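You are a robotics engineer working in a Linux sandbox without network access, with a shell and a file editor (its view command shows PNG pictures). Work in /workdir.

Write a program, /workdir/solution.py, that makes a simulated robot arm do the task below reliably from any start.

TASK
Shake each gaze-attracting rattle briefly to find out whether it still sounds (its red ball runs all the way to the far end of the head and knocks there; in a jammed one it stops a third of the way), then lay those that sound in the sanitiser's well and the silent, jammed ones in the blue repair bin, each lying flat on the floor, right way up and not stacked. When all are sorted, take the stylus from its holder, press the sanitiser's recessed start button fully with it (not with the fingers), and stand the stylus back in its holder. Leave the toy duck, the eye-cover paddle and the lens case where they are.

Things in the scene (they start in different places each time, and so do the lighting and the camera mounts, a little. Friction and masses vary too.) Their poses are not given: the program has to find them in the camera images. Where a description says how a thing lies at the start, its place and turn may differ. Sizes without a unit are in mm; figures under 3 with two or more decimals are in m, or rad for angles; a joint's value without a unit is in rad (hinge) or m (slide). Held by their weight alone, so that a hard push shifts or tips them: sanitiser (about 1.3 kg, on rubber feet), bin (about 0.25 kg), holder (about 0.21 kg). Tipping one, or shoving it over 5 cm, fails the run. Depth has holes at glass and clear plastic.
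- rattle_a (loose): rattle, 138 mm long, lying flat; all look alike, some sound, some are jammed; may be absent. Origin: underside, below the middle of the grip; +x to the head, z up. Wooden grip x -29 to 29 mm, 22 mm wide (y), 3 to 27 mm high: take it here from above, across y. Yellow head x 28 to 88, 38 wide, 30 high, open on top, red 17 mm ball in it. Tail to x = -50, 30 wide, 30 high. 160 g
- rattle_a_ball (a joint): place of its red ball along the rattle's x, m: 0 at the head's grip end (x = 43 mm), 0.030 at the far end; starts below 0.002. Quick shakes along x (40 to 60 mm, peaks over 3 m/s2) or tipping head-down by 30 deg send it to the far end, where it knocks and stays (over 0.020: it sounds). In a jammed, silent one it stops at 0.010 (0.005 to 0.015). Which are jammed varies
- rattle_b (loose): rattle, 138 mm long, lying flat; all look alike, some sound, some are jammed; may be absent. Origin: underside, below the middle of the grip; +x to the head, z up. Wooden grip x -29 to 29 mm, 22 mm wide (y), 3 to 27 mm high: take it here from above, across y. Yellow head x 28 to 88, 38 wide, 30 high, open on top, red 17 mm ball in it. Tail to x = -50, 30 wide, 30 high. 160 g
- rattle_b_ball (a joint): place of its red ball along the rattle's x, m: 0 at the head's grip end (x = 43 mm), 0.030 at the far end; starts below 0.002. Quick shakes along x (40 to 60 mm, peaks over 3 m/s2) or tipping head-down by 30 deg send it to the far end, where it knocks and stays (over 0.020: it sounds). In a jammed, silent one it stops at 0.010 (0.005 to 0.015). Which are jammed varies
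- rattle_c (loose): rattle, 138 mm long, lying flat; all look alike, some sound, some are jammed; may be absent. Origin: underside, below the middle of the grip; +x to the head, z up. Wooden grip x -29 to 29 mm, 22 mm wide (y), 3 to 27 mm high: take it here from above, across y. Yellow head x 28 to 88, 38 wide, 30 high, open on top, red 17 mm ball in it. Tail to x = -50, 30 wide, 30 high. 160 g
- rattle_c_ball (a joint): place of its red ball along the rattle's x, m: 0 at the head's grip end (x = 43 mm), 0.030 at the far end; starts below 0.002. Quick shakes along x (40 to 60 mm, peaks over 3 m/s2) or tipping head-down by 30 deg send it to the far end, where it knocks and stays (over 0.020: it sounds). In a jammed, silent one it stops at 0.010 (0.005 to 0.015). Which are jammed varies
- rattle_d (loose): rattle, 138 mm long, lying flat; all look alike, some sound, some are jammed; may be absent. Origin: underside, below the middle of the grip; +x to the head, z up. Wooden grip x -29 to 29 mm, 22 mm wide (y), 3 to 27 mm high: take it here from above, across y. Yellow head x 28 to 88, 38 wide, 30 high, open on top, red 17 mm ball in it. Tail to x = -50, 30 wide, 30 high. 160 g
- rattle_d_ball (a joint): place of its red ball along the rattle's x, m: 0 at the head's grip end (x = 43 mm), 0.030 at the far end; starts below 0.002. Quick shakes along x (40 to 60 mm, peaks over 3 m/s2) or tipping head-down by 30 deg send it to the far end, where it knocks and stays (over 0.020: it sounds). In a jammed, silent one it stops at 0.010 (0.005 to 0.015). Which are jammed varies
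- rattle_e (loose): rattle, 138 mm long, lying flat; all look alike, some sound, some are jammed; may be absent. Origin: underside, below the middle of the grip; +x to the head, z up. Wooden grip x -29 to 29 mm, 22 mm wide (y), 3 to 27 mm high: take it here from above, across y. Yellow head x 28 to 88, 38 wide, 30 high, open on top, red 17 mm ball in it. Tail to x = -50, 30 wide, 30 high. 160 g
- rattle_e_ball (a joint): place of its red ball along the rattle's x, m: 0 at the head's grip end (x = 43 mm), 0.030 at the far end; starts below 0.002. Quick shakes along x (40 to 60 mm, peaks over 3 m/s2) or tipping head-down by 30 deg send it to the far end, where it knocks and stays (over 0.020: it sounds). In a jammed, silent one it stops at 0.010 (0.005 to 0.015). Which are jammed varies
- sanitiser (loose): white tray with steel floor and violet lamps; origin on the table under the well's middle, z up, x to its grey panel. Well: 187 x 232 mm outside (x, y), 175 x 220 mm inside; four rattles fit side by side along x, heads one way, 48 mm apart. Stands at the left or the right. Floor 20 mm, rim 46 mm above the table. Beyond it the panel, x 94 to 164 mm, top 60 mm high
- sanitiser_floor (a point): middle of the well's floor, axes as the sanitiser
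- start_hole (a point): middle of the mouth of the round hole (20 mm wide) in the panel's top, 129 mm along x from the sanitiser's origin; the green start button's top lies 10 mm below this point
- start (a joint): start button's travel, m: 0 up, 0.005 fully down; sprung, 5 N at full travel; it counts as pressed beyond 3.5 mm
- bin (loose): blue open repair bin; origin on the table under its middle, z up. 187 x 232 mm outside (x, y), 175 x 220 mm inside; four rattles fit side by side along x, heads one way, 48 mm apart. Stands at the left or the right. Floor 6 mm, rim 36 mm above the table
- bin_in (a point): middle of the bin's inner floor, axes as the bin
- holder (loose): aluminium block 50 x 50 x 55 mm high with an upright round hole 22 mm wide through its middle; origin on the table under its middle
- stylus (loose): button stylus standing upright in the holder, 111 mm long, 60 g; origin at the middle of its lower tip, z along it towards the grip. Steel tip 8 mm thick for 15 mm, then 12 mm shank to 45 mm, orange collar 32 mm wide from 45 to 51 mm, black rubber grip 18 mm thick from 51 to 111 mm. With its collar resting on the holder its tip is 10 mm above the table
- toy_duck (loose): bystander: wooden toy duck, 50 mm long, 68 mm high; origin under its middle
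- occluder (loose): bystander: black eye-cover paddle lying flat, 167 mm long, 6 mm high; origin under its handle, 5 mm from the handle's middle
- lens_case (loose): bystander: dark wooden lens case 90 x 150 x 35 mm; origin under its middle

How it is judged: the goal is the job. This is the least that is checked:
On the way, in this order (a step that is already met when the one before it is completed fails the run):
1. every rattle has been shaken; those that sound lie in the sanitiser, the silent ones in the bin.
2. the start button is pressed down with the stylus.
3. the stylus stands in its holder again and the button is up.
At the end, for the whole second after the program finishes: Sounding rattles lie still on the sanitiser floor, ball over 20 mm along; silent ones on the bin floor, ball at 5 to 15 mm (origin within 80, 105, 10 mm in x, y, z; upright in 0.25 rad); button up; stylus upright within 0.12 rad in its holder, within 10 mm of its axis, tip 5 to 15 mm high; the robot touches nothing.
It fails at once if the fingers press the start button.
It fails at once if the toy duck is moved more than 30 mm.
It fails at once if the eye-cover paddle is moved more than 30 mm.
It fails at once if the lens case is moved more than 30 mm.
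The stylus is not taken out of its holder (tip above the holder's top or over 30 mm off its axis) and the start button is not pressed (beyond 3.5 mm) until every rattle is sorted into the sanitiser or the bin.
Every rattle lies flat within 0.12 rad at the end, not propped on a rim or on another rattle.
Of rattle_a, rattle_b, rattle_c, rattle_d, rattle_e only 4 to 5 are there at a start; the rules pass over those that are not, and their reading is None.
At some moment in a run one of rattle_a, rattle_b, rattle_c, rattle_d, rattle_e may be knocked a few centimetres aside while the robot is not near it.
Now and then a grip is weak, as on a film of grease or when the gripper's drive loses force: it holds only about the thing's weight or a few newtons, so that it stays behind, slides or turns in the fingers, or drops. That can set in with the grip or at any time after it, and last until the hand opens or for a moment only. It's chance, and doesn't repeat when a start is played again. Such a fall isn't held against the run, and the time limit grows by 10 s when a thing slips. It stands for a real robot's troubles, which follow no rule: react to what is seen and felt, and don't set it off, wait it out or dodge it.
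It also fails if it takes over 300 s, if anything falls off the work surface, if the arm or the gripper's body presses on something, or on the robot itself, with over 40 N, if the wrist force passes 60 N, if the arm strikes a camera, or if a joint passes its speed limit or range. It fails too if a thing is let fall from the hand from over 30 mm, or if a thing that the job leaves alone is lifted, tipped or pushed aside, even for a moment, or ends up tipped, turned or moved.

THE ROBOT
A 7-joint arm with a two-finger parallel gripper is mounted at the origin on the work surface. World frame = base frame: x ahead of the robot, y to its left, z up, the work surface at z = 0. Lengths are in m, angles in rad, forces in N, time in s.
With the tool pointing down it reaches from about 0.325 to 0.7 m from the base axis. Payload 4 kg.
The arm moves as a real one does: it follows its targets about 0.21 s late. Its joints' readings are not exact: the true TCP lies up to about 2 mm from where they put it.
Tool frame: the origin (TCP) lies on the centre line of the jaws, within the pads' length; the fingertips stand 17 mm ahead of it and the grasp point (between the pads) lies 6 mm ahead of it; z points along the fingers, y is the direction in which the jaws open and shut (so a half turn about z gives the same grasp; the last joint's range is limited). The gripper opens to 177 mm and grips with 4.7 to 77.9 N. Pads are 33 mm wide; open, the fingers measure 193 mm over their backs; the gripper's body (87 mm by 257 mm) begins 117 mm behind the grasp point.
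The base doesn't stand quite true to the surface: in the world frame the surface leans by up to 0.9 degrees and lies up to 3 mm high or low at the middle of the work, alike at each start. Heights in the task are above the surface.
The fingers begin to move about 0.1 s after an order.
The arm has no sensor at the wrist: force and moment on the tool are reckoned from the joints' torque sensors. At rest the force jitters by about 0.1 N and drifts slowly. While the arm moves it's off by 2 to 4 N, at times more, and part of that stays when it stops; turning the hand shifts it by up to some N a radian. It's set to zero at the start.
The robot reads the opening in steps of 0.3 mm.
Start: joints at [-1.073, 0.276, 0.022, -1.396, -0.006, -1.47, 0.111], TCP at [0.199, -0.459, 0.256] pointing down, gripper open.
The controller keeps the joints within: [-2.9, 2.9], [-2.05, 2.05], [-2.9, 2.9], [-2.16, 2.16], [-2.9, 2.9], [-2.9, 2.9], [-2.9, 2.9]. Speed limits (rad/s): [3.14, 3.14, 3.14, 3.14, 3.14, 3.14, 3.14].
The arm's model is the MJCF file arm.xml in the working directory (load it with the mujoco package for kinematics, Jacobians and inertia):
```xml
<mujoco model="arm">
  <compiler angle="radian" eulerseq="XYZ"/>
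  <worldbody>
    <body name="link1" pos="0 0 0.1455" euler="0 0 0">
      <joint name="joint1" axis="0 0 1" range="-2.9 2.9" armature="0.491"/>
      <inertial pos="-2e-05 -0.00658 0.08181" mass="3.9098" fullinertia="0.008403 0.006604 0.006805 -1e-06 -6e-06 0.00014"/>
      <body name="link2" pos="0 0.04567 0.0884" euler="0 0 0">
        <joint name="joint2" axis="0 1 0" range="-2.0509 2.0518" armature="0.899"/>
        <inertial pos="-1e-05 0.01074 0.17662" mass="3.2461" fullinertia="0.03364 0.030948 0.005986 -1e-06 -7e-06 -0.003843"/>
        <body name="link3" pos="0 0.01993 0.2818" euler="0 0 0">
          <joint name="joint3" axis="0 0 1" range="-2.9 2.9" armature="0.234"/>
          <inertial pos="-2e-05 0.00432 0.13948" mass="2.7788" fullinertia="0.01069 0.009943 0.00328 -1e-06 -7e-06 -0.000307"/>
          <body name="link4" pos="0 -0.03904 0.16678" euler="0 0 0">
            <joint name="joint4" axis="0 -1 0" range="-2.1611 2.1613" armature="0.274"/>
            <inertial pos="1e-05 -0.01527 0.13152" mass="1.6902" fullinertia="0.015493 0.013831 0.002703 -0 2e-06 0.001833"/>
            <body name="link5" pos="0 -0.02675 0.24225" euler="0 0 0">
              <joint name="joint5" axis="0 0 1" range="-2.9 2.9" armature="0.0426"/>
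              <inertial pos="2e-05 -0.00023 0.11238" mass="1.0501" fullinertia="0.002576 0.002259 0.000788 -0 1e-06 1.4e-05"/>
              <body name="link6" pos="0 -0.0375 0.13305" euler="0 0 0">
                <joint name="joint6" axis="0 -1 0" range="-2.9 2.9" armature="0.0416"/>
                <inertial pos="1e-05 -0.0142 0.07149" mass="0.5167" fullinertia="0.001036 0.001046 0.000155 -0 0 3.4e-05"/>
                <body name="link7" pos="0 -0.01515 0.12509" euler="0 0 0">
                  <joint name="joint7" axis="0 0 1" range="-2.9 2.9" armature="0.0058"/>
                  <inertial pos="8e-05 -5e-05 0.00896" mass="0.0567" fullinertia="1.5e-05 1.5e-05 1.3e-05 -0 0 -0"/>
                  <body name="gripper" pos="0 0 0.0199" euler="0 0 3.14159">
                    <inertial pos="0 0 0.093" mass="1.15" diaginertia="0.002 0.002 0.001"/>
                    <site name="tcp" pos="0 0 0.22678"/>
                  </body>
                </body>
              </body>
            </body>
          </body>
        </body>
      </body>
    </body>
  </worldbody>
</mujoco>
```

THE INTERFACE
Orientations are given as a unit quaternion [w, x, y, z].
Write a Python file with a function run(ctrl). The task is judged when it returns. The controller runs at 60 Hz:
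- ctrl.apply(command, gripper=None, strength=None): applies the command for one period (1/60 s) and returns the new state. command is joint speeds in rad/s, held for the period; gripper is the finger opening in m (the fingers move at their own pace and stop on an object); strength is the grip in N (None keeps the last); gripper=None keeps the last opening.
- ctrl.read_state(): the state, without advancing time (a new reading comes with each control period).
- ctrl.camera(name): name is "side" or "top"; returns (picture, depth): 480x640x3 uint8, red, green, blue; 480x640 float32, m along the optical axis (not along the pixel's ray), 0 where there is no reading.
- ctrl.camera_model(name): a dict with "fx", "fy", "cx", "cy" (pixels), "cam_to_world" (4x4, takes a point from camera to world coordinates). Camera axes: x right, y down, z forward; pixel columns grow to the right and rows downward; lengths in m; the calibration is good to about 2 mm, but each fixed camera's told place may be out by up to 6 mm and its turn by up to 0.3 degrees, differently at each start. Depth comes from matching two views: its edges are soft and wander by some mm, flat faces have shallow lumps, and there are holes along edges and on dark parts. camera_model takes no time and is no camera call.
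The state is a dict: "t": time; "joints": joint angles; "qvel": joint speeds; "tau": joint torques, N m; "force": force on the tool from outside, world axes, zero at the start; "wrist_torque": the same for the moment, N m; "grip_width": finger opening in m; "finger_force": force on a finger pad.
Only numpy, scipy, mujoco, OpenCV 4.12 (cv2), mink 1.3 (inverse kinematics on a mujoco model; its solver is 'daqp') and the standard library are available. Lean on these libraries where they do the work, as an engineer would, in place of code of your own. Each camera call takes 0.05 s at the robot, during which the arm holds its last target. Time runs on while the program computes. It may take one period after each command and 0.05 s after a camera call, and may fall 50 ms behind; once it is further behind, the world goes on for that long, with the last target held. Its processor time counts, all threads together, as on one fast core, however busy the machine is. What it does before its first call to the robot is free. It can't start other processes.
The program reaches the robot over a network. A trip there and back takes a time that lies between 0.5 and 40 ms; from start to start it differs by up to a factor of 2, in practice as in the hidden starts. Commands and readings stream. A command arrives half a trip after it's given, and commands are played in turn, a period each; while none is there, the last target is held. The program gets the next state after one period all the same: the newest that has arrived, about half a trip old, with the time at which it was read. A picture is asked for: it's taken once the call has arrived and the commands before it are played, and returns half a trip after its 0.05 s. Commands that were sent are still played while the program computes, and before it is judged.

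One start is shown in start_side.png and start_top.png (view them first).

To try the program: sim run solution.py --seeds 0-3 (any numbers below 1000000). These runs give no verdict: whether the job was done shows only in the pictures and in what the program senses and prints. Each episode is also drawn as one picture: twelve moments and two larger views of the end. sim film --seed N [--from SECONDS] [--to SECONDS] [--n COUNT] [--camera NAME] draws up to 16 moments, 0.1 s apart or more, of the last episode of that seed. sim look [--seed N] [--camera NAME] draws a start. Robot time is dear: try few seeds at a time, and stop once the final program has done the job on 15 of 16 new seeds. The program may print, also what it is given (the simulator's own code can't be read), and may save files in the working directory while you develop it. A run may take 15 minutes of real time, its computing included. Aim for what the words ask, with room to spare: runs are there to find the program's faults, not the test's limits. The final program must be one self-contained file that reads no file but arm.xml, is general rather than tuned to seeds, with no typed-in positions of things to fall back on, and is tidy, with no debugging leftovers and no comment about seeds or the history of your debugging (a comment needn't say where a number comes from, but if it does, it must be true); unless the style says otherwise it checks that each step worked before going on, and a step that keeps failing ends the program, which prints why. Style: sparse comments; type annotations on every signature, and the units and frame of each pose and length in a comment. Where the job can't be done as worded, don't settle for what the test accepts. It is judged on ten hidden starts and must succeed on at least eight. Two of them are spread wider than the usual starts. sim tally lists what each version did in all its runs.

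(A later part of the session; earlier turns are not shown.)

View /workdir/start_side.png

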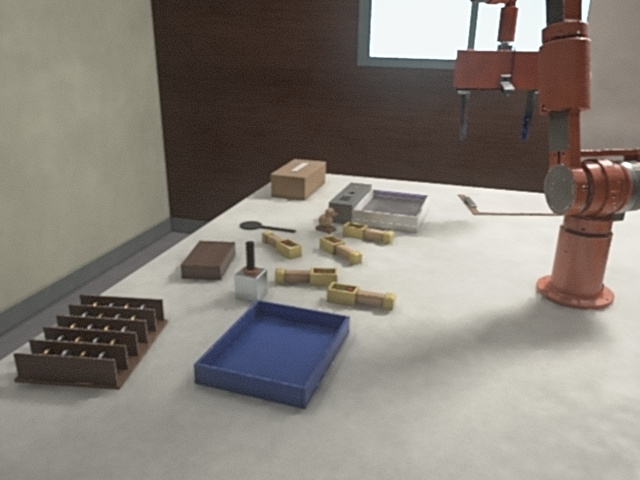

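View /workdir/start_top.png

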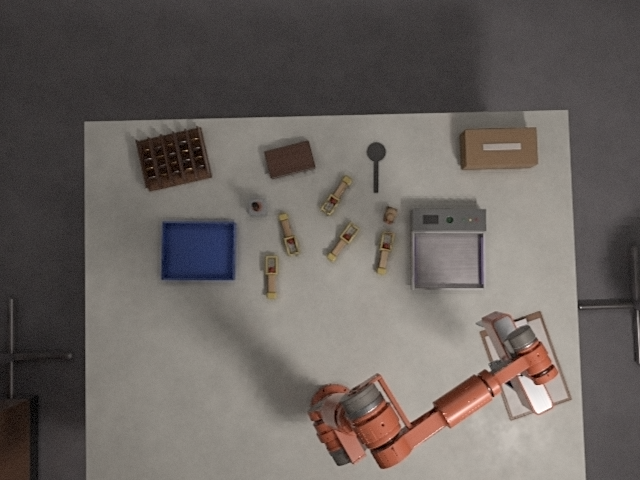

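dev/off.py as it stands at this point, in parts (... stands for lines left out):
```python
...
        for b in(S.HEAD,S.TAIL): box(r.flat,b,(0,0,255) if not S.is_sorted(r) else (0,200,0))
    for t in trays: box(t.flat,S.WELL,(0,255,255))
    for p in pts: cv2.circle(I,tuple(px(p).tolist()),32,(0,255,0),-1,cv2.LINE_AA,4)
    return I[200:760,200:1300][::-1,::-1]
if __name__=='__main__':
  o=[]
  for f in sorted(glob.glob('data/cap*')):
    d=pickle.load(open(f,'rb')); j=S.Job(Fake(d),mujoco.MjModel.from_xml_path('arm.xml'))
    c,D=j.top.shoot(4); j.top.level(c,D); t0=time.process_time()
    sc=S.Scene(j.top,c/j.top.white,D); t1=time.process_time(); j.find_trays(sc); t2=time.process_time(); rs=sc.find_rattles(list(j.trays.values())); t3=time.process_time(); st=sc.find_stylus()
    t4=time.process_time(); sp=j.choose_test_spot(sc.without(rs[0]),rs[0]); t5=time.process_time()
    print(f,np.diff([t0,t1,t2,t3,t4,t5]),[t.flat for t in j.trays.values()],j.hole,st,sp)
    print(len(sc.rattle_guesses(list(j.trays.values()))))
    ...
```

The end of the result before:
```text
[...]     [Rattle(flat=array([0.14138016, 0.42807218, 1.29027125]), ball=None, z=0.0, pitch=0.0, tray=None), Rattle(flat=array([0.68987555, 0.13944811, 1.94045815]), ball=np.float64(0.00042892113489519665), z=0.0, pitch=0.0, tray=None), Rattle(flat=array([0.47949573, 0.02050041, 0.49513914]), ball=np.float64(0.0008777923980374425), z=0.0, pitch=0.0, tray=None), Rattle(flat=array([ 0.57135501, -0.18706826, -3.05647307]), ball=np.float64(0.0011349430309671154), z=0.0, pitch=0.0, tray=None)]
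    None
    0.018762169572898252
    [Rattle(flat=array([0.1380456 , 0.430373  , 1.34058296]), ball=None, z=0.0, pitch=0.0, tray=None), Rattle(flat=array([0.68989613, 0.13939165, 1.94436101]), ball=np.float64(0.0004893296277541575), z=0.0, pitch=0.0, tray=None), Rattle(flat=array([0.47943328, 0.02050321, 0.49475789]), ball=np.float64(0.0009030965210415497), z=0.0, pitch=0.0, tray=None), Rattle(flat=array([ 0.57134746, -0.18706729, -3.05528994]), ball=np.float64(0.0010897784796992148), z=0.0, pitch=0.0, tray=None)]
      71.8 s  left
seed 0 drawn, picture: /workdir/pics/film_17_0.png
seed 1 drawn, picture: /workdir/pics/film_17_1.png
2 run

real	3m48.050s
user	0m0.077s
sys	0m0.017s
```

```bash
cd /workdir; cat > dev/t.py <<'E'
from rp import *
o=[]
for tag in('7906','0390'):
  r=Run(tag); L=list(r.looks()); r.job.find_trays(L[0][1]); row=[]
  for k,c in((1,(.14,.44)),(2,(.12,.44)),(3,r.job.hole)):
    x,sc=L[k]; P=c+np.stack(np.meshgrid(np.arange(.1,-.1,-.0006),np.arange(.1,-.1,-.0006),indexing='ij'),-1)
    col=sc.camera.sample(sc.colour,P,.03 if k<3 else .06); h=cv2.applyColorMap(np.clip(S.lookup(sc.height,P)*1800,0,255).astype(np.uint8),cv2.COLORMAP_TURBO)[...,::-1]
    row.append(np.vstack([col*170,h]))
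    for g in sc.rattle_guesses([])[:5]:
        if np.linalg.norm(g[:2]-c)<.08: print(k,S.fit_rattle(sc.camera,sc.tint,g,0))
  x=r.shot(r.N-1); u=x['cam'].project(np.r_[r.job.hole,.08]); row.append(cv2.resize(cv2.getRectSubPix(x['c'],(100,200),tuple(u)),(334,668)))
  o.append(np.hstack(row))
cv2.imwrite('pics/o.png',np.clip(np.vstack(o),0,255).astype(np.uint8)[...,::-1])
E
python dev/t.py
```

View /workdir/pics/o.png

```text
1 (Rattle(flat=array([0.1417, 0.4283, 1.2846]), ball=None, z=0, pitch=0.0, tray=None), np.float64(0.9467700584443478))
2 (Rattle(flat=array([0.0963, 0.4398, 1.089 ]), ball=None, z=0, pitch=0.0, tray=None), np.float64(0.9796619472604811))
1 (Rattle(flat=array([0.1414, 0.4281, 1.29  ]), ball=None, z=0, pitch=0.0, tray=None), np.float64(0.9519135045593686))
2 (Rattle(flat=array([0.138 , 0.4304, 1.3416]), ball=None, z=0, pitch=0.0, tray=None), np.float64(0.9801931375449561))
```

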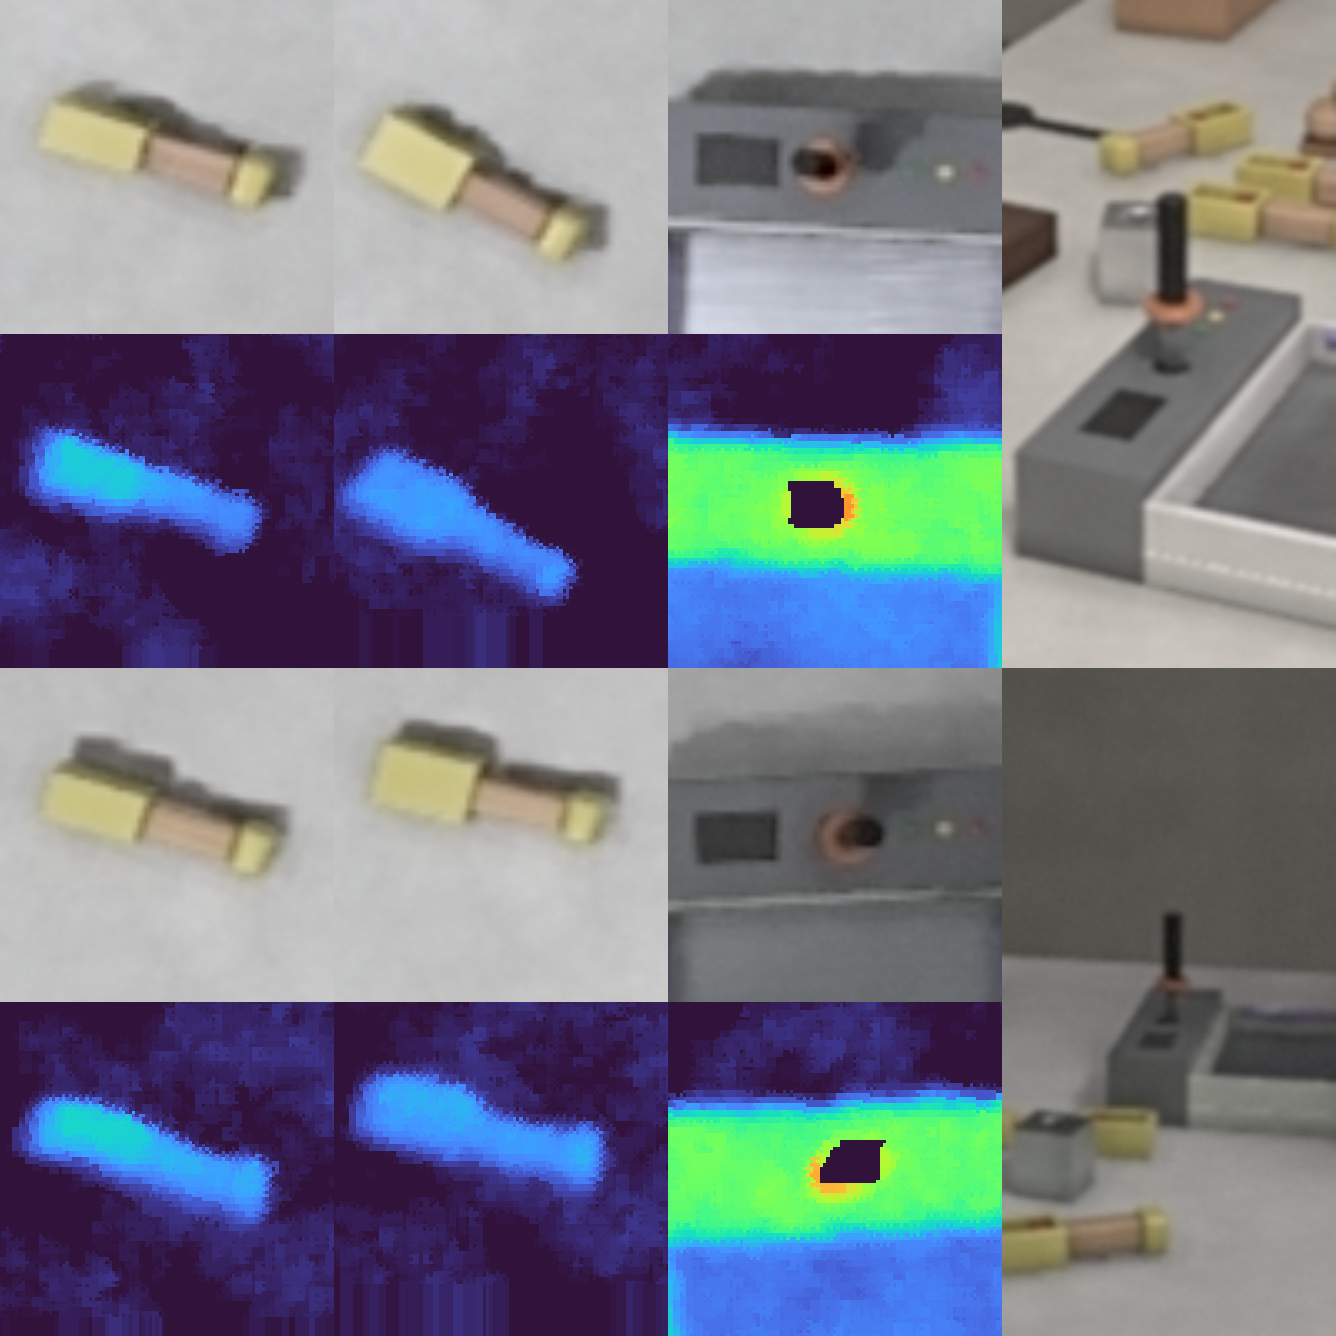

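```bash
cd /workdir; python - <<'E'
s=open('solution.py').read()
def rep(a,b):
    global s
    assert a in s,a
    s=s.replace(a,b)
rep("MAP_ORIGIN = np.array([0.05, -0.75])","MAP_ORIGIN = np.array([-0.1, -0.75])"); rep("MAP_SHAPE = (400, 750)","MAP_SHAPE = (480, 750)")
a=s.index("PANEL_Z = "); b=s.index("BLUR = 0.005")
s=s[:a]+'''PANEL_Z = 0.060  # m
HOLE_X = 0.129  # m along the sanitiser's x
BUTTON_Z = 0.050  # m, top of the button when it is up
BUTTON_TRAVEL = 0.005  # m
HOLDER_Z = 0.055  # m
STOWED_Z = 0.010  # m, the stylus's tip in the holder
STYLUS_GRASP = 0.054  # m from the tip: fingertips just above the collar, which then backs up a press
STYLUS_GRIP = 0.081  # m from the tip to the middle of the rubber grip
STYLUS_CARRY_Z = 0.175  # m, fingertips; clear of the panel even if the stylus has slid down
LYING_STYLUS: Box = (-0.081, 0.030, 0.016)  # about the middle of its grip, x away from the tip
LYING_Z = 0.0125  # m, middle of the grip of a stylus that rests on its collar and its grip's end
LYING_SLOPE = 0.116  # rad, its tip up
SEARCH = 0.006 * np.array([[0, 0], [1, 0], [-1, 0], [0, 1], [0, -1], [2, 0], [-2, 0]])  # m, tries round a hole

'''+s[b:]
rep("MAP_SHAPE), 0, -1)  # m\n","MAP_SHAPE), 0, -1)  # m\nMAP_RADIUS = np.linalg.norm(MAP_XY, axis=-1)  # m from the base axis\nMAP_AZIMUTH = np.arctan2(MAP_XY[..., 1], MAP_XY[..., 0])\n")
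rep("def transform(",'''def best_place(merit: Array, allowed: Array) -> Array:
    """The allowed place (m) on the map with the most merit."""
    return MAP_XY[allowed][merit[allowed].argmax()]


def transform(''')
rep("def hand_rotation(",'''def hand_pose_round_base(place: Array, z: float, turn: float, pitch: float = 0.0) -> Array:
    """Hand pose at a place (m) and height (m), its x turned by turn from straight away from the base."""
    return np.r_[place, z, np.arctan2(place[1], place[0]) + turn, pitch]


def hand_rotation(''')
rep('''                self.q = np.array(self.state["joints"])
                height = self.pose()[2]
                self.wait(0.2)
                return height
''','''                touch = self.measured_pose()
                self.q = self.solve(at_height(touch, touch[2] + 0.0003), self.q)
                self.wait(0.25)
                return touch[2]
''')
rep('''    def play(''','''    def check_firm(self) -> None:
        if self.state["finger_force"] < 0.6 * self.strength:
            raise Setback("the grip is weak")

    def play(''')
rep('''        if self.state["finger_force"] < 0.5 * strength:
            raise Setback("the grip is weak")
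''','''        self.check_firm()
''')
rep('''        self.overhead = cv2''','''        self.elevation = (cloud[..., 2] * (depth > 0)).astype(np.float32)  # m, for each pixel
        self.overhead = cv2''')
rep("((depth > 0) & (cloud[..., 2] > 0.14)).astype","(self.elevation > 0.14).astype")
rep("    pitch: float = 0.0  # rad, positive head down\n","    pitch: float = 0.0  # rad, positive head down\n    propped: bool = False\n")
rep("    tray: Tray | None = None\n",'''    tray: Tray | None = None

    def body(self) -> Array:
        """Points (m) that fill its outline."""
        return to_table(self.flat, box_points(RATTLE))
''')
rep("    ball: float | None  # m along its run; None if no ball shows","    ball: float | None  # m along its run; None if no ball shows, as on one that has rolled over")
rep("    error, (red, yellow, *_) = explain(fit.x)\n    ball = fit.x[3] if red[1] > 0.08 and","    error, (red, yellow, *_) = explain(fit.x)\n    ball = fit.x[3] if red[1] > 0.12 and")
a=s.index("    def find_stylus"); b=s.index("    def rattle_guesses")
s=s[:a]+'''    def stylus_in_holder(self) -> Array | None:
        """Axis (m) of the stylus, if it stands in the holder."""
        black = np.maximum(0.45 - self.colour.max(-1), 0)
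        for mask in blobs((self.map(black, 0.11) > 0.15) & (self.height > 0.09)):
            axis = self.camera.spot(black, MAP_XY[mask].mean(0), STOWED_Z + STYLUS_GRIP, 0.022)
            distance = np.linalg.norm(MAP_XY - axis, axis=-1)
            block = np.median(self.height[(distance > 0.016) & (distance < 0.022)])
            around = np.percentile(self.height[(distance > 0.040) & (distance < 0.050)], 30)
            if abs(block - HOLDER_Z) < 0.018 and around < 0.03:
                return axis
        return None

    def blackened(self, before: Scene) -> Array:
        """Picture that is 1 where something black has appeared since an earlier look."""
        now = self.colour.max(-1)
        return ((now < 0.3) & (now < 0.6 * before.colour.max(-1))).astype(np.float32)

    def stylus_on_button(self, before: Scene, hole: Array) -> Array | None:
        """Axis (m) of the stylus, if it has been left standing in the hole (m)."""
        near = hole + box_points((-0.012, 0.012, 0.012), step=CELL)
        if self.camera.sample(self.elevation, near[None], 0.16).max() < 0.135:
            return None
        return self.camera.spot(self.blackened(before), hole, BUTTON_Z + STYLUS_GRIP, 0.025)

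    def fallen_stylus(self, before: Scene) -> tuple[Array, float]:
        """Flat pose (x away from the tip) and height (m) of the middle of a lying stylus's grip."""
        reddened = cv2.blur(self.tint[..., 1] - np.maximum(before.tint[..., 1], 0), (3, 3))
        clear = ~cv2.dilate(self.overhead.astype(np.uint8), np.ones((9, 9))).astype(bool)
        for mask in blobs(self.map(self.blackened(before) * clear, LYING_Z) > 0.5)[:8]:
            if not 80 < mask.sum() < 600:
                continue
            middle = MAP_XY[mask].mean(0)
            axis = np.linalg.svd(MAP_XY[mask] - middle, full_matrices=False)[2][0]
            ends = middle + np.array([[-1], [1]])[..., None] * np.linspace(0.02, 0.04, 9)[:, None] * axis
            collar = self.camera.sample(reddened, ends, LYING_Z).max(1)
            if collar.max() > 0.08:
                axis = axis if collar[0] > collar[1] else -axis
                z = max(np.percentile(self.map(self.elevation, LYING_Z)[mask], 70) - 0.008, LYING_Z)
                return np.r_[self.camera.slide(np.r_[middle, LYING_Z], z), np.arctan2(axis[1], axis[0])], z
        raise Setback("the stylus is not to be seen")

'''+s[b:]
rep('''                self.measure_lie(rattle)
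                rattles.append(rattle)
        return rattles
''','''                rattles.append(rattle)
        for rattle in rattles:
            body = rattle.body()
            on_rim = any(inside(local, WELL, 0.003).any() and not inside(local, WELL, 0.004).all()
                         for local in (to_local(tray.flat, body) for tray in trays))
            crossed = any(inside(to_local(other.flat, body), RATTLE, -0.009).any()
                          for other in rattles if other is not rattle)
            self.measure_lie(rattle, on_rim or crossed)
        return rattles
''')
a=s.index("    def measure_lie"); b=s.index("    def without")
s=s[:a]+'''    def measure_lie(self, rattle: Rattle, overlaps: bool) -> None:
        """Takes the height and pitch of a rattle that is propped on something from the depth."""
        spine = box_points((-0.042, 0.022, 0.004), step=CELL)
        slope, top = np.polyfit(spine[:, 0], lookup(self.height, to_table(rattle.flat, spine)), 1)
        rattle.propped = overlaps or top - 0.027 > rattle.z + 0.012
        if rattle.propped and top - 0.027 > rattle.z + 0.004:
            rattle.z, rattle.pitch = top - 0.027, np.clip(-np.arctan(slope), -0.4, 0.4)
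            rattle.flat = fit_rattle(self.camera, self.tint, rattle.flat, rattle.z)[0].flat

'''+s[b:]
a=s.index("def is_sorted"); b=s.index("def run(")
s=s[:a]+'''def is_sorted(rattle: Rattle) -> bool:
    return rattle.tray is not None and verdict(rattle.ball) == rattle.tray.name and not rattle.propped


def untidiness(rattle: Rattle) -> float:
    """How far (m) a rattle in a tray sticks out sideways from the slot that it fits best."""
    y = to_local(rattle.tray.flat, rattle.body())[:, 1]
    return min(np.abs(y - slot).max() for slot in SLOTS)


def free_slot(tray: Tray, others: list[Rattle]) -> Array | None:
    """Flat pose for one more rattle in the tray."""
    nudges = sorted(np.linspace(-0.024, 0.024, 13), key=abs)  # m
    for y in (slot + nudge for nudge in nudges for slot in SLOTS if abs(slot + nudge) < 0.078):
        flat = np.r_[to_table(tray.flat, [-MIDDLE, y]), tray.flat[2]]
        if not any(inside(to_local(flat, other.body()), RATTLE, 0.005).any() for other in others):
            return flat
    return None


def shaking_pose(obstacles: Array, near: Array, eye: Array) -> Array:
    """Hand pose low over a clear patch near a place (m), where the rattle's head shows past the
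    gripper's body to a camera above eye (m)."""
    padded = cv2.dilate(obstacles, np.ones((9, 9)))
    stroke = (RATTLE[0] - 0.03, RATTLE[1] + 0.03, RATTLE[2])
    swept, around = box_points(stroke, 0.008, 0.015), box_points(stroke, 0.045, 0.015)
    allowed = (MAP_RADIUS > REACH[0]) & (MAP_RADIUS < 0.62) & (MAP_AZIMUTH > -0.8) & (MAP_AZIMUTH < 1.4)
    choices = []
    for place in MAP_XY[::10, ::10][allowed[::10, ::10]]:
        for turn in np.linspace(-2.0, 0.0, 9):  # the wrist's motor overhangs the other side
            flat = np.r_[place, np.arctan2(place[1], place[0]) + turn]
            if to_local(flat, eye)[0] < 0.08 or np.hypot(*place) - 0.06 * abs(np.cos(turn)) < REACH[0]:
                continue
            below = lookup(padded, to_table(flat, swept)).max()
            cost = (below + 0.5 * lookup(padded, to_table(flat, around)).mean()
                    + 0.02 * np.linalg.norm(place - near) + 0.01 * abs(place[1]))
            choices.append((cost, hand_pose(flat, below + GRASP_Z + TEST_GAP)))
    return min(choices, key=lambda choice: choice[0])[1]


def open_place(obstacles: Array, near: Array) -> Array:
    """A place (m) near another (m) with room for the hand to lean over either way."""
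    room = np.minimum(clearance(obstacles, 0.0) / 0.14, clearance(obstacles, 0.055) / 0.26)
    merit = np.minimum(room, 1) - 0.1 * np.linalg.norm(MAP_XY - near, axis=-1)
    return best_place(merit, (MAP_RADIUS > 0.42) & (MAP_RADIUS < 0.54) & (MAP_AZIMUTH > -0.8) & (MAP_AZIMUTH < 1.4))


# ---------------------------------------------------------------- job

class Job:
    def __init__(self, ctrl: Any, model: mujoco.MjModel) -> None:
        self.arm = Arm(ctrl, model)
        self.top, self.side = Camera(ctrl, "top"), Camera(ctrl, "side")
        self.trays: dict[str, Tray] = {}
        self.hole = np.zeros(2)  # m, middle of the button's hole
        self.rattle_count = 4  # the fewest there can be, until more are seen
        self.crowded: Tray | None = None  # a tray whose rattles must be lined up to make room

    def say(self, text: str) -> None:
        print(f"{self.arm.state['t']:6.1f} s  {text}")

    def calibrate(self) -> None:
        """Finds the table by sight and touch, then lines the top camera up with the hand."""
        colour, depth = self.top.shoot(5)
        plane = (self.top.level(colour, depth) + self.side.level(*self.side.shoot(2))) / 2
        self.arm.table_to_base = plane_frame(plane)
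        scene = Scene(self.top, colour / self.top.white, depth)
        self.touch_table(scene)
        self.align_top_camera(scene)

    def touch_table(self, scene: Scene) -> None:
        arm = self.arm
        merit = np.minimum(clearance(scene.obstacles, 0.0), 0.06) - 0.03 * np.linalg.norm(MAP_XY - [0.5, 0], axis=-1)
        place = best_place(merit, (MAP_RADIUS > 0.39) & (MAP_RADIUS < 0.62))
        arm.opening = 0.0
        arm.travel(np.r_[place, SAFE_Z, 0, 0])
        arm.resync()
        arm.line(np.r_[place, 0.045, 0, 0])
        arm.feel_down(0.016, 0.025, 7.0)
        height = arm.feel_down(-0.016, 0.012, 6.0)
        if height is None or height > 0.014:
            raise Failure("the table is not felt where it was seen")
        arm.table_to_base[2, 3] += height

    def align_top_camera(self, scene: Scene) -> None:
        """Shows the fingers to the top camera over plain patches, pointing both ways round the
        base so that an error in where they seem to end cancels."""
        arm = self.arm
        opening, z, pitch = 0.06, 0.16, -0.8  # m, m, rad
        arm.opening = opening
        grey = scene.map(scene.colour, z).mean(-1)
        clutter = cv2.blur(np.abs(1 - grey) + 8 * np.abs(cv2.Laplacian(grey, -1, ksize=3)), (45, 45))
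        ring = (MAP_RADIUS > 0.39) & (MAP_RADIUS < 0.60)
        patches = [best_place(-clutter, ring & (np.abs(MAP_AZIMUTH - sector) < 0.25)) for sector in (-0.6, 0.0, 0.6)]
        sightings = []
        for way in (1, -1):
            poses = [hand_pose_round_base(place, z, way * np.pi / 2, pitch) for place in patches[::way]]
            arm.travel(np.r_[poses[0][:4], 0])
            for pose in poses:
                arm.travel(pose)
                arm.settle()
                change = np.abs(self.top.shoot(2)[0] - scene.colour).mean(-1) / (scene.colour.mean(-1) + 0.1)
                offset, match = finger_offset(self.top, change, arm.measured_pose(), opening)
                if match > 0.75:
                    sightings.append([pose[:2], offset, [np.cos(pose[3]), np.sin(pose[3])]])
            arm.travel(np.r_[poses[-1][:4], 0])
        if len(sightings) < 3:
            raise Failure("the top camera does not show the fingers")
        places, offsets, headings = np.swapaxes(sightings, 0, 1)
        to_table_before = self.top.to_table
        eye = to_table_before[:2, 3]

        def misfit(values: Array) -> Array:
            moved = to_table(np.r_[eye + values[:2], values[2]], places + offsets - eye)
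            return np.r_[(moved - places - values[3] * headings).ravel(), 0.3 * values[2:]]

        x, y, turn, _ = least_squares(misfit, np.zeros(4), loss="soft_l1", f_scale=0.002).x
        self.top.to_table[:3, :3] = Rotation.from_rotvec([0, 0, turn]).as_matrix() @ self.top.to_table[:3, :3]
        self.top.to_table[:2, 3] += [x, y]
        self.say(f"top camera corrected by {x * 1000:+.1f}, {y * 1000:+.1f} mm")

    def look(self) -> Scene:
        """Swings the empty hand aside and looks from above. A hand that is already far out
        crosses over, to uncover what lies beneath it."""
        x, y = self.arm.pose()[:2]
        azimuth = np.copysign(1.35, y if abs(np.arctan2(y, x)) < 1.08 else -y)
        self.arm.travel(np.array([0.43 * np.cos(azimuth), 0.43 * np.sin(azimuth), SAFE_Z, 0.6 * azimuth, 0]))
        self.arm.wait(0.1)
        return Scene(self.top, *self.top.shoot(4))

    def find_trays(self, scene: Scene) -> None:
        """Finds the trays; one that is hidden now is taken to be where it was last seen."""
        sanitiser, repair_bin = scene.find_sanitiser(), scene.find_bin()
        if sanitiser:
            self.trays["sanitiser"], self.hole = sanitiser
        if repair_bin:
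            self.trays["bin"] = repair_bin
        if len(self.trays) < 2:
            raise Setback("the sanitiser or the bin is not to be seen")

    def free_hand(self) -> None:
        """Sets down whatever is still held and eases the fingers open."""
        arm = self.arm
        width, arm.held_width = arm.held_width, None
        if width is not None and arm.state["grip_width"] > width - 0.008:
            arm.feel_down(0.003 + PAD_HALF * abs(np.sin(arm.pose()[4])), 0.02, 6.0)
        arm.set_opening(min(arm.state["grip_width"] + 0.014, 0.177))

    def carry(self, goal: Array, obstacles: Array, outline: Box = RATTLE) -> None:
        """Takes the held thing, with this outline about the hand, to a hand pose by the lowest way round."""
        arm = self.arm
        padded = cv2.dilate(obstacles, np.ones((9, 9)))
        body = box_points(outline, 0.008, 0.012)
        routes = []
        for bulge in (0.0, -0.05, 0.05, -0.1, 0.1, -0.2):
            poses = sweep(arm.pose(), goal, bulge)
            below = np.array([lookup(padded, to_table(pose[[0, 1, 3]], body)).max() for pose in poses])
            routes.append((below.max() + below.mean() + 0.05 * abs(bulge), below.max(), bulge))
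        _, below, bulge = min(routes)
        z = max(below + GRASP_Z + 0.022, goal[2], arm.pose()[2])
        arm.rise(z)
        arm.check_firm()
        arm.follow(sweep(arm.pose(), at_height(goal, z), bulge))
        if z > goal[2] + 0.001:
            arm.line(goal, speed=0.2)

    def sort_rattles(self) -> None:
        """Looks and deals with one rattle at a time until a look shows all of them sorted."""
        trouble = "the rattles do not stay sorted"
        for _ in range(14):
            try:
                scene = self.look()
                self.find_trays(scene)
                rattles = scene.find_rattles(list(self.trays.values()))
                self.rattle_count = max(self.rattle_count, len(rattles))
                rattle = self.next_rattle(rattles)
                if rattle is None and len(rattles) < self.rattle_count:
                    raise Setback("a rattle is not to be seen")
                if rattle is None:
                    self.say(f"all {len(rattles)} rattles lie sorted")
                    return
                if rattle.ball is None:
                    self.roll(rattle, scene.without(rattle))
                else:
                    self.sort_one(rattle, scene.without(rattle), [other for other in rattles if other is not rattle])
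            except Setback as setback:
                trouble = str(setback)
                self.say(f"setback: {trouble}")
                self.free_hand()
        raise Failure(f"sorting keeps failing: {trouble}")

    def next_rattle(self, rattles: list[Rattle]) -> Rattle | None:
        """One that is in the way in a tray, or else the topmost, or else the nearest unsorted one."""
        crowded, self.crowded = self.crowded, None
        crowd = [rattle for rattle in rattles if crowded and rattle.tray and rattle.tray.name == crowded.name]
        if crowd:
            return max(crowd, key=untidiness)
        return min((rattle for rattle in rattles if not is_sorted(rattle)), default=None,
                   key=lambda rattle: np.hypot(*rattle.flat[:2]) - 20 * rattle.z - 0.1 * (rattle.ball is None))

    def sort_one(self, rattle: Rattle, obstacles: Array, others: list[Rattle]) -> None:
        spot = shaking_pose(obstacles, rattle.flat[:2], self.top.to_table[:2, 3])
        along = self.pick(rattle, obstacles)
        self.carry(spot, obstacles)
        tray = self.test(along)
        self.check_seat()
        slot = free_slot(tray, others)
        if slot is None:
            self.crowded = tray
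            raise Setback(f"no room is left in the {tray.name}")
        self.lay(np.r_[to_table(slot, [along, 0]), slot[2]], tray.floor, obstacles)

'''+s[s.index("    def pick("):s.index("    def choose_test_spot")]+s[s.index("    def test("):s.index("    def lay(")]+'''    def lay(self, flat: Array, floor: float, obstacles: Array) -> None:
        """Lays the held rattle on a floor at that height (m), with the hand at a flat pose."""
        arm = self.arm
        rest = floor + GRASP_Z
        self.carry(hand_pose(flat, rest + 0.040), obstacles)
        height = arm.feel_down(rest - 0.004, 0.022, 5.0)
        if height is not None and height > rest + 0.004:
            arm.feel_down(rest, 0.015, 12.0)  # levels one that has turned in the fingers
        arm.set_opening(0.036)

    def roll(self, rattle: Rattle, obstacles: Array) -> None:
        """Takes a rattle that is not right way up to open ground and rolls it onto its next face."""
        arm = self.arm
        self.say("a rattle is not right way up")
        lean, low = 0.6, 0.013  # rad, m
        hand = hand_pose_round_base(open_place(obstacles, rattle.flat[:2]), GRASP_Z, 0.0)
        along = self.pick(rattle, obstacles)
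        self.lay(hand[[0, 1, 3]], 0.0, obstacles)
        ends = np.r_[to_table(hand[[0, 1, 3]], [MIDDLE - along, 0]), SAFE_Z, hand[3] + np.pi / 2, 0]
        arm.travel(ends)
        arm.opening = 0.165
        arm.line(np.r_[ends[:4], -lean])
        arm.line(at_height(arm.pose(), 0.055))
        if arm.feel_down(low, 0.022, 7.0) is not None:
            raise Setback("the fingers met something on the way to the rattle's ends")
        arm.grip((0.13, 0.145), 40.0)
        arm.rise(0.035)
        arm.line(np.r_[arm.pose()[:4], lean])
        arm.feel_down(low, 0.018, 5.0)
        arm.set_opening(0.165)
        arm.wait(0.3)

    def start_sanitiser(self) -> None:
        """Presses the button with the stylus, until a look shows the stylus back in its holder."""
        before = scene = self.look()
        self.find_trays(scene)
        holder = scene.stylus_in_holder()
        if holder is None:
            raise Failure("no stylus is to be seen in the holder")
        pressed, misses, trouble = False, 0, "the stylus does not reach the button's full depth"
        for _ in range(7):
            stowed, left = scene.stylus_in_holder(), scene.stylus_on_button(before, self.hole)
            if pressed and stowed is not None:
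                return
            try:
                if stowed is not None:
                    holder = stowed
                    self.take_stylus(holder, STOWED_Z)
                    pressed = self.press_button(self.hole + SEARCH[max(misses - 1, 0)])
                    misses += not pressed
                    self.withdraw_stylus()
                    self.stow_stylus(np.r_[holder, STOWED_Z + STYLUS_GRASP, 0, 0])
                elif left is not None:
                    self.take_stylus(left, BUTTON_Z)
                    self.stow_stylus(np.r_[holder, STOWED_Z + STYLUS_GRASP, 0, 0])
                else:
                    self.recover_stylus(scene, before, holder)
            except Setback as setback:
                trouble = str(setback)
                self.say(f"setback: {trouble}")
                self.free_hand()
            scene = self.look()
        if not pressed or scene.stylus_in_holder() is None:
            raise Failure(f"the stylus step keeps failing: {trouble}")

    def take_stylus(self, axis: Array, tip_z: float) -> None:
        """Lifts the stylus that stands at axis (m) with its tip at tip_z (m)."""
        arm = self.arm
        arm.opening = 0.045
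        arm.travel(np.r_[axis, tip_z + 0.14, 0, 0])
        arm.line(at_height(arm.pose(), tip_z + 0.118))
        if arm.feel_down(tip_z + STYLUS_GRASP, 0.025, 7.0) is not None:
            raise Setback("the fingers met something on the way to the stylus")
        arm.grip((0.014, 0.022), 40.0)
        arm.line(at_height(arm.pose(), tip_z + STYLUS_GRASP + 0.006))
        self.withdraw_stylus()

    def withdraw_stylus(self) -> None:
        self.arm.check_firm()
        self.arm.line(at_height(self.arm.pose(), STYLUS_CARRY_Z), speed=0.2, accel=0.6)

    def press_button(self, hole: Array) -> bool:
        """Presses down at hole (m); true if the tip met the hard stop at the button's full depth."""
        arm = self.arm
        bottom = BUTTON_Z - BUTTON_TRAVEL + STYLUS_GRASP  # m, fingertips
        arm.follow(sweep(arm.pose(), np.r_[hole, STYLUS_CARRY_Z, 0, 0]))
        height = arm.feel_down(PANEL_Z + 0.004 + STYLUS_GRASP, 0.025, 9.0) or arm.feel_down(bottom - 0.008, 0.012, 10.0)
        pressed = height is not None and height < bottom + 0.003
        self.say(f"button pressed, hard stop {(height - bottom) * 1000:+.1f} mm from where expected" if pressed
                 else "the stylus did not reach the button's full depth")
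        arm.rise(arm.pose()[2] + 0.005)
        return pressed

    def stow_stylus(self, stowed: Array) -> None:
        """Feels the held stylus into the holder; with the hand at stowed its collar would rest there."""
        arm = self.arm
        arm.follow(sweep(arm.pose(), at_height(stowed, arm.pose()[2])))
        on_top = stowed[2] + HOLDER_Z - STOWED_Z  # m, fingertips with the tip on the holder's top
        for offset in (*SEARCH, SEARCH[0]):
            arm.line(np.r_[stowed[:2] + offset, arm.pose()[2:]])
            height = arm.feel_down(stowed[2] + 0.005, 0.025, 7.0) or arm.feel_down(stowed[2] - 0.008, 0.015, 5.0)
            if height is None or height < on_top - 0.008:
                break
            arm.rise(height + 0.005)
        arm.set_opening(0.045)

    def recover_stylus(self, scene: Scene, before: Scene, holder: Array) -> None:
        """Lays a fallen stylus on open ground, grips it there at a slant and swings it upright
        into the holder, whose axis is at holder (m)."""
        arm = self.arm
        flat, z = scene.fallen_stylus(before)
        self.say("the stylus has fallen")
        arm.opening = 0.038
        arm.travel(hand_pose(flat, SAFE_Z))
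        arm.line(hand_pose(flat, z + 0.035))
        arm.feel_down(z - 0.009, 0.022, 7.0)
        arm.grip((0.014, 0.022), 40.0)
        place = open_place(np.maximum(before.obstacles, scene.obstacles), flat[:2])
        self.carry(hand_pose_round_base(place, 0.04, np.pi / 2), scene.obstacles, LYING_STYLUS)
        self.free_hand()

        flat, _ = self.look().fallen_stylus(before)
        if np.linalg.norm(flat[:2] - place) > 0.05:
            raise Setback("the stylus has rolled away")
        lean = (np.pi / 2 + LYING_SLOPE) / 2
        low = 0.0025 + PAD_HALF * np.sin(lean)  # m, fingertips
        arm.opening = 0.045
        arm.travel(hand_pose(flat, SAFE_Z))
        arm.line(hand_pose(flat, SAFE_Z, lean))
        arm.line(hand_pose(flat, 0.05, lean))
        arm.feel_down(low, 0.022, 7.0)
        arm.grip((0.014, 0.022), 60.0)
        above_axis = arm.pose()[2] - LYING_Z  # m; it lies behind the axis once the stylus is upright
        arm.rise(0.19)
        arm.line(np.r_[arm.pose()[:4], -lean])
        stowed = hand_pose_round_base(holder, STOWED_Z + STYLUS_GRIP, 1.2, -lean)
        stowed[:2] = to_table(stowed[[0, 1, 3]], [-above_axis, 0])
        self.stow_stylus(stowed)


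'''+'''def run(ctrl: Any) -> None:
    job = Job(ctrl, mujoco.MjModel.from_xml_path("arm.xml"))
    try:
        job.calibrate()
        job.sort_rattles()
        job.start_sanitiser()
        job.sort_rattles()
        job.say("done: the rattles are sorted, the button was pressed and the stylus is back")
    except (Setback, Failure) as failure:
        job.say(f"stopped: {failure}")
'''
rep("        to_table_before = self.top.to_table\n        eye = to_table_before[:2, 3]\n","        eye = self.top.to_table[:2, 3]\n")
rep("def find_bin(self) -> Tray:","def find_bin(self) -> Tray | None:"); rep('        raise Setback("the bin is not to be seen")',"        return None")
rep("def find_sanitiser(self) -> tuple[Tray, Array]:","def find_sanitiser(self) -> tuple[Tray, Array] | None:"); rep('        raise Setback("the sanitiser is not to be seen")',"        return None")
rep('''        self.rise(SAFE_Z)
        self.follow(sweep(self.pose(), goal), speed=0.9''','''        self.rise(max(SAFE_Z, goal[2]))
        self.follow(sweep(self.pose(), goal), speed=0.9''')
rep('''        if (old * new).sum() < 0.8 * np.linalg.norm(old) * np.linalg.norm(new):
''','''        self.say(f"unmoved {(old * new).sum() / np.linalg.norm(old) / np.linalg.norm(new):.3f} {np.linalg.norm(old):.2f}")
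        if (old * new).sum() + 0.1 < 0.8 * np.linalg.norm(old) * np.linalg.norm(new):
''')
rep('''    def check_seat(self) -> None:
        """Touches the held rattle on the table: one that has slid or turned meets it early."""
        arm = self.arm
''','''    def check_seat(self) -> None:
        """Lowers the held rattle almost to the table: one that has slid or turned meets it."""
        arm = self.arm
        arm.check_firm()
''')
open('solution.py','w').write(s)
E
sed -i 's/sc.find_stylus()/sc.stylus_in_holder()/; s/j.choose_test_spot(sc.without(rs\[0\]),rs\[0\])/S.shaking_pose(sc.without(rs[0]),rs[0].flat[:2],j.top.to_table[:2,3])/; s/I\[200:760,200:1300\]/I[150:910,100:1400]/' dev/off.py; OMP_NUM_THREADS=1 python dev/off.py | grep -v '^0\.' | cut -c1-200; sed -n '/def pick/,/def lay/p' solution.py
```

```text
data/cap0_907.pkl [0.4568 0.2878 0.3056 0.0864 0.5892] [array([ 0.3995,  0.4258, -0.0406]), array([ 0.4665, -0.2667, -0.0432])] [0.5284 0.4205] [ 0.6219 -0.2358] [ 0.38   0.15   0.023 -1.624  0.   ]
8
   [ 0.6501 -0.1497 -0.0761] 0.667 0.0004964128041099388 0.0 0.0 0.967178226518583
   [0.4555 0.0472 0.9081] 0.458 0.0006265970754443513 0.0 0.0 0.9758046825702016
   [ 0.721  -0.0389  1.8433] 0.722 0.0010883846461813107 0.0 0.0 0.9668852166200275
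   [ 0.5437  0.1858 -0.5809] 0.575 0.0015852269396602642 0.0 0.0 0.9664617258220431
data/cap1_905.pkl [0.4089 0.184  0.52   0.0766 0.452 ] [array([ 0.3747, -0.3641,  0.043 ]), array([ 0.4658,  0.4008, -0.0117])] [ 0.5036 -0.3586] [ 0.5416 -0.0855] [ 0.38    0.23    0.023  -0.2057  0.
8
   [0.6849 0.1535 1.945 ] 0.702 0.00037874678122945966 0.0 0.0 0.9721844332122924
   [ 0.5016 -0.0034  0.762 ] 0.502 0.0010855811708672702 0.0 0.0 0.9770678236048752
   [0.4343 0.074  1.2338] 0.441 0.001671717062451329 0.0 0.0 0.9667106276621582
   [ 0.5671 -0.1731 -3.0549] 0.593 0.0011256803571079786 0.0 0.0 0.9748330177437234
data/cap2_906.pkl [0.1211 0.1495 0.5499 0.0863 0.5839] [array([ 0.3669, -0.2905,  0.0134]), array([ 0.3417,  0.3195, -0.0376])] [ 0.4959 -0.2888] [0.6707 0.1125] [ 0.54    0.25    0.023  -0.8164  0.  
8
   [ 0.694  -0.1034 -1.3012] 0.702 -0.00023827329906393415 0.0 0.0 0.961263882476777
   [ 0.5987 -0.0153 -2.6884] 0.599 0.0006041333802524138 0.0 0.0 0.9710254107611943
   [ 0.5237  0.1053 -1.2868] 0.534 -0.0005033947279015215 0.0 0.0 0.9534055833270265
   [ 0.4163  0.1116 -1.2535] 0.431 0.0005425302817620898 0.0 0.0 0.9635430643568779
data/cap3_903.pkl [0.185  0.1787 0.5218 0.0536 0.3058] [array([ 0.3984,  0.3571, -0.055 ]), array([ 0.4323, -0.424 ,  0.0177])] [0.5272 0.35  ] [0.6302 0.1373] [ 0.38    0.07    0.023  -1.3178  0.    
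8
   [ 0.5345 -0.0581  0.0139] 0.538 0.0002675880670983498 0.0 0.0 0.9729979227504876
   [ 0.5515  0.0199 -0.022 ] 0.552 0.0004198918145349933 0.0 0.0 0.9754770131162929
   [ 0.7084 -0.1013 -2.0827] 0.716 0.0015575919992105816 0.0 0.0 0.9765700161370041
   [ 0.4906  0.154  -2.5544] 0.514 0.0006323755855118098 0.0 0.0 0.9751993236475713
data/cap4_2936.pkl [0.1101 0.1076 0.158  0.0579 0.3042] [array([ 0.4151,  0.3476, -0.0464]), array([ 0.5178, -0.4466, -0.04  ])] [0.544  0.3416] [ 0.6254 -0.2063] [ 0.48    0.07    0.023  -1.8552  0. 
8
   [ 0.4987 -0.2298  0.8794] 0.549 0.0006344758848219792 0.0 0.0 0.9713681173150183
   [ 0.4846 -0.135   0.7947] 0.503 0.0016614489672703867 0.0 0.0 0.9674420934652693
   [ 0.5978 -0.0508 -0.7708] 0.6 -0.0001163629871977318 0.0 0.0 0.9643227101113555
   [0.6489 0.0631 0.7419] 0.652 0.0006132360590312769 0.0 0.0 0.9730973142450176
data/cap5_2939.pkl [0.1696 0.1561 0.4536 0.0794 0.503 ] [array([0.4005, 0.373 , 0.0187]), array([ 0.36  , -0.3413,  0.0234])] [0.5294 0.3754] [0.6672 0.1614] [ 0.4     0.11    0.023  -1.4816  0.    ]
8
   [0.469  0.1777 0.1431] 0.501 0.000738432306187352 0.0 0.0 0.968318072448045
   [ 0.5181  0.024  -1.1048] 0.519 0.0007014716758812653 0.0 0.0 0.9819781972848246
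   [ 0.6689  0.0301 -0.2479] 0.67 0.0010911581599102275 0.0 0.0 0.9523051248143536
   [ 0.5129 -0.1768  1.7302] 0.542 0.0007356853706398117 0.0 0.0 0.976234313509166
    def pick(self, rattle: Rattle, obstacles: Array) -> float:
        """Grips the rattle and returns where on its x (m)."""
        arm = self.arm
        room = clearance(obstacles, rattle.z + 0.012)
        finger = box_points((-PAD_HALF, PAD_HALF, FINGER_THICK / 2), step=0.004)

        def margin(choice: tuple[float, float]) -> float:
            opening, along = choice  # m, m along the rattle's x
            pads = [finger + [along, side * (opening + FINGER_THICK) / 2] for side in (-1, 1)]
            outer = lookup(room, to_table(rattle.flat, pads)).min()
            return min(outer, opening / 2 - GRIP[2]) - 0.4 * abs(along)

        opening, along = max(((opening, along) for opening in np.arange(0.030, 0.051, 0.002)
                              for along in (0.0, -0.005)), key=margin)
        grasp = hand_pose(np.r_[to_table(rattle.flat, [along, 0]), rattle.flat[2]], rattle.z + GRASP_Z, rattle.pitch)
        before = chroma(self.side.shoot(1)[0])
        arm.opening = opening
        arm.travel(at_height(grasp, SAFE_Z))
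        self.check_unmoved(rattle, before)
        arm.line(at_height(grasp, rattle.z + 0.040))
        if arm.feel_down(grasp[2], 0.022, 7.0) is not None:
            arm.rise(SAFE_Z)
            raise Setback("the fingers met something on the way to the grip")
        arm.grip((0.018, 0.027), 55.0)
        return along

    def check_unmoved(self, rattle: Rattle, before: Array) -> None:
        """Compares the side camera's view of the rattle with an earlier chroma picture."""
        points = to_table(rattle.flat, box_points(RATTLE, 0.01))[None]
        old, new = (np.maximum(self.side.sample(tint, points, rattle.z + 0.02), 0)
                    for tint in (before, chroma(self.side.shoot(1)[0])))
        self.say(f"unmoved {(old * new).sum() / np.linalg.norm(old) / np.linalg.norm(new):.3f} {np.linalg.norm(old):.2f}")
        if (old * new).sum() + 0.1 < 0.8 * np.linalg.norm(old) * np.linalg.norm(new):
            raise Setback("the rattle has moved")

    def test(self, along: float) -> Tray:
        """Shakes the rattle, held at along (m) on its x, and tells from its ball where it belongs."""
        arm = self.arm
        run = np.arange(0.004, 0.042, 0.001)  # m
        for _ in range(2):
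            arm.shake()
            pose = arm.measured_pose()
            flat = np.r_[to_table(pose[[0, 1, 3]], [BALL_HOME - along, 0]), pose[3]]
            track, z = to_table(flat, np.c_[run, 0 * run]), pose[2] - GRASP_Z + 0.02
            red = chroma(self.top.shoot(3)[0])[..., 1]
            profile = self.top.sample(red, track[None], z)[0]
            ball = to_local(flat, self.top.spot(red, track[profile.argmax()], z, 0.009))[0]
            self.say(f"shaken: the ball is {ball * 1000:.1f} mm along")
            if profile.max() > 0.08 and verdict(ball):
                return self.trays[verdict(ball)]
        raise Setback("the ball's place stays unclear")

    def check_seat(self) -> None:
        """Lowers the held rattle almost to the table: one that has slid or turned meets it."""
        arm = self.arm
        arm.check_firm()
        if arm.pose()[2] < GRASP_Z + TEST_GAP + 0.005 and arm.feel_down(GRASP_Z + 0.004, 0.018, 4.5) is not None:
            raise Setback("the rattle has shifted in the fingers")

    def lay(self, flat: Array, floor: float, obstacles: Array) -> None:
```

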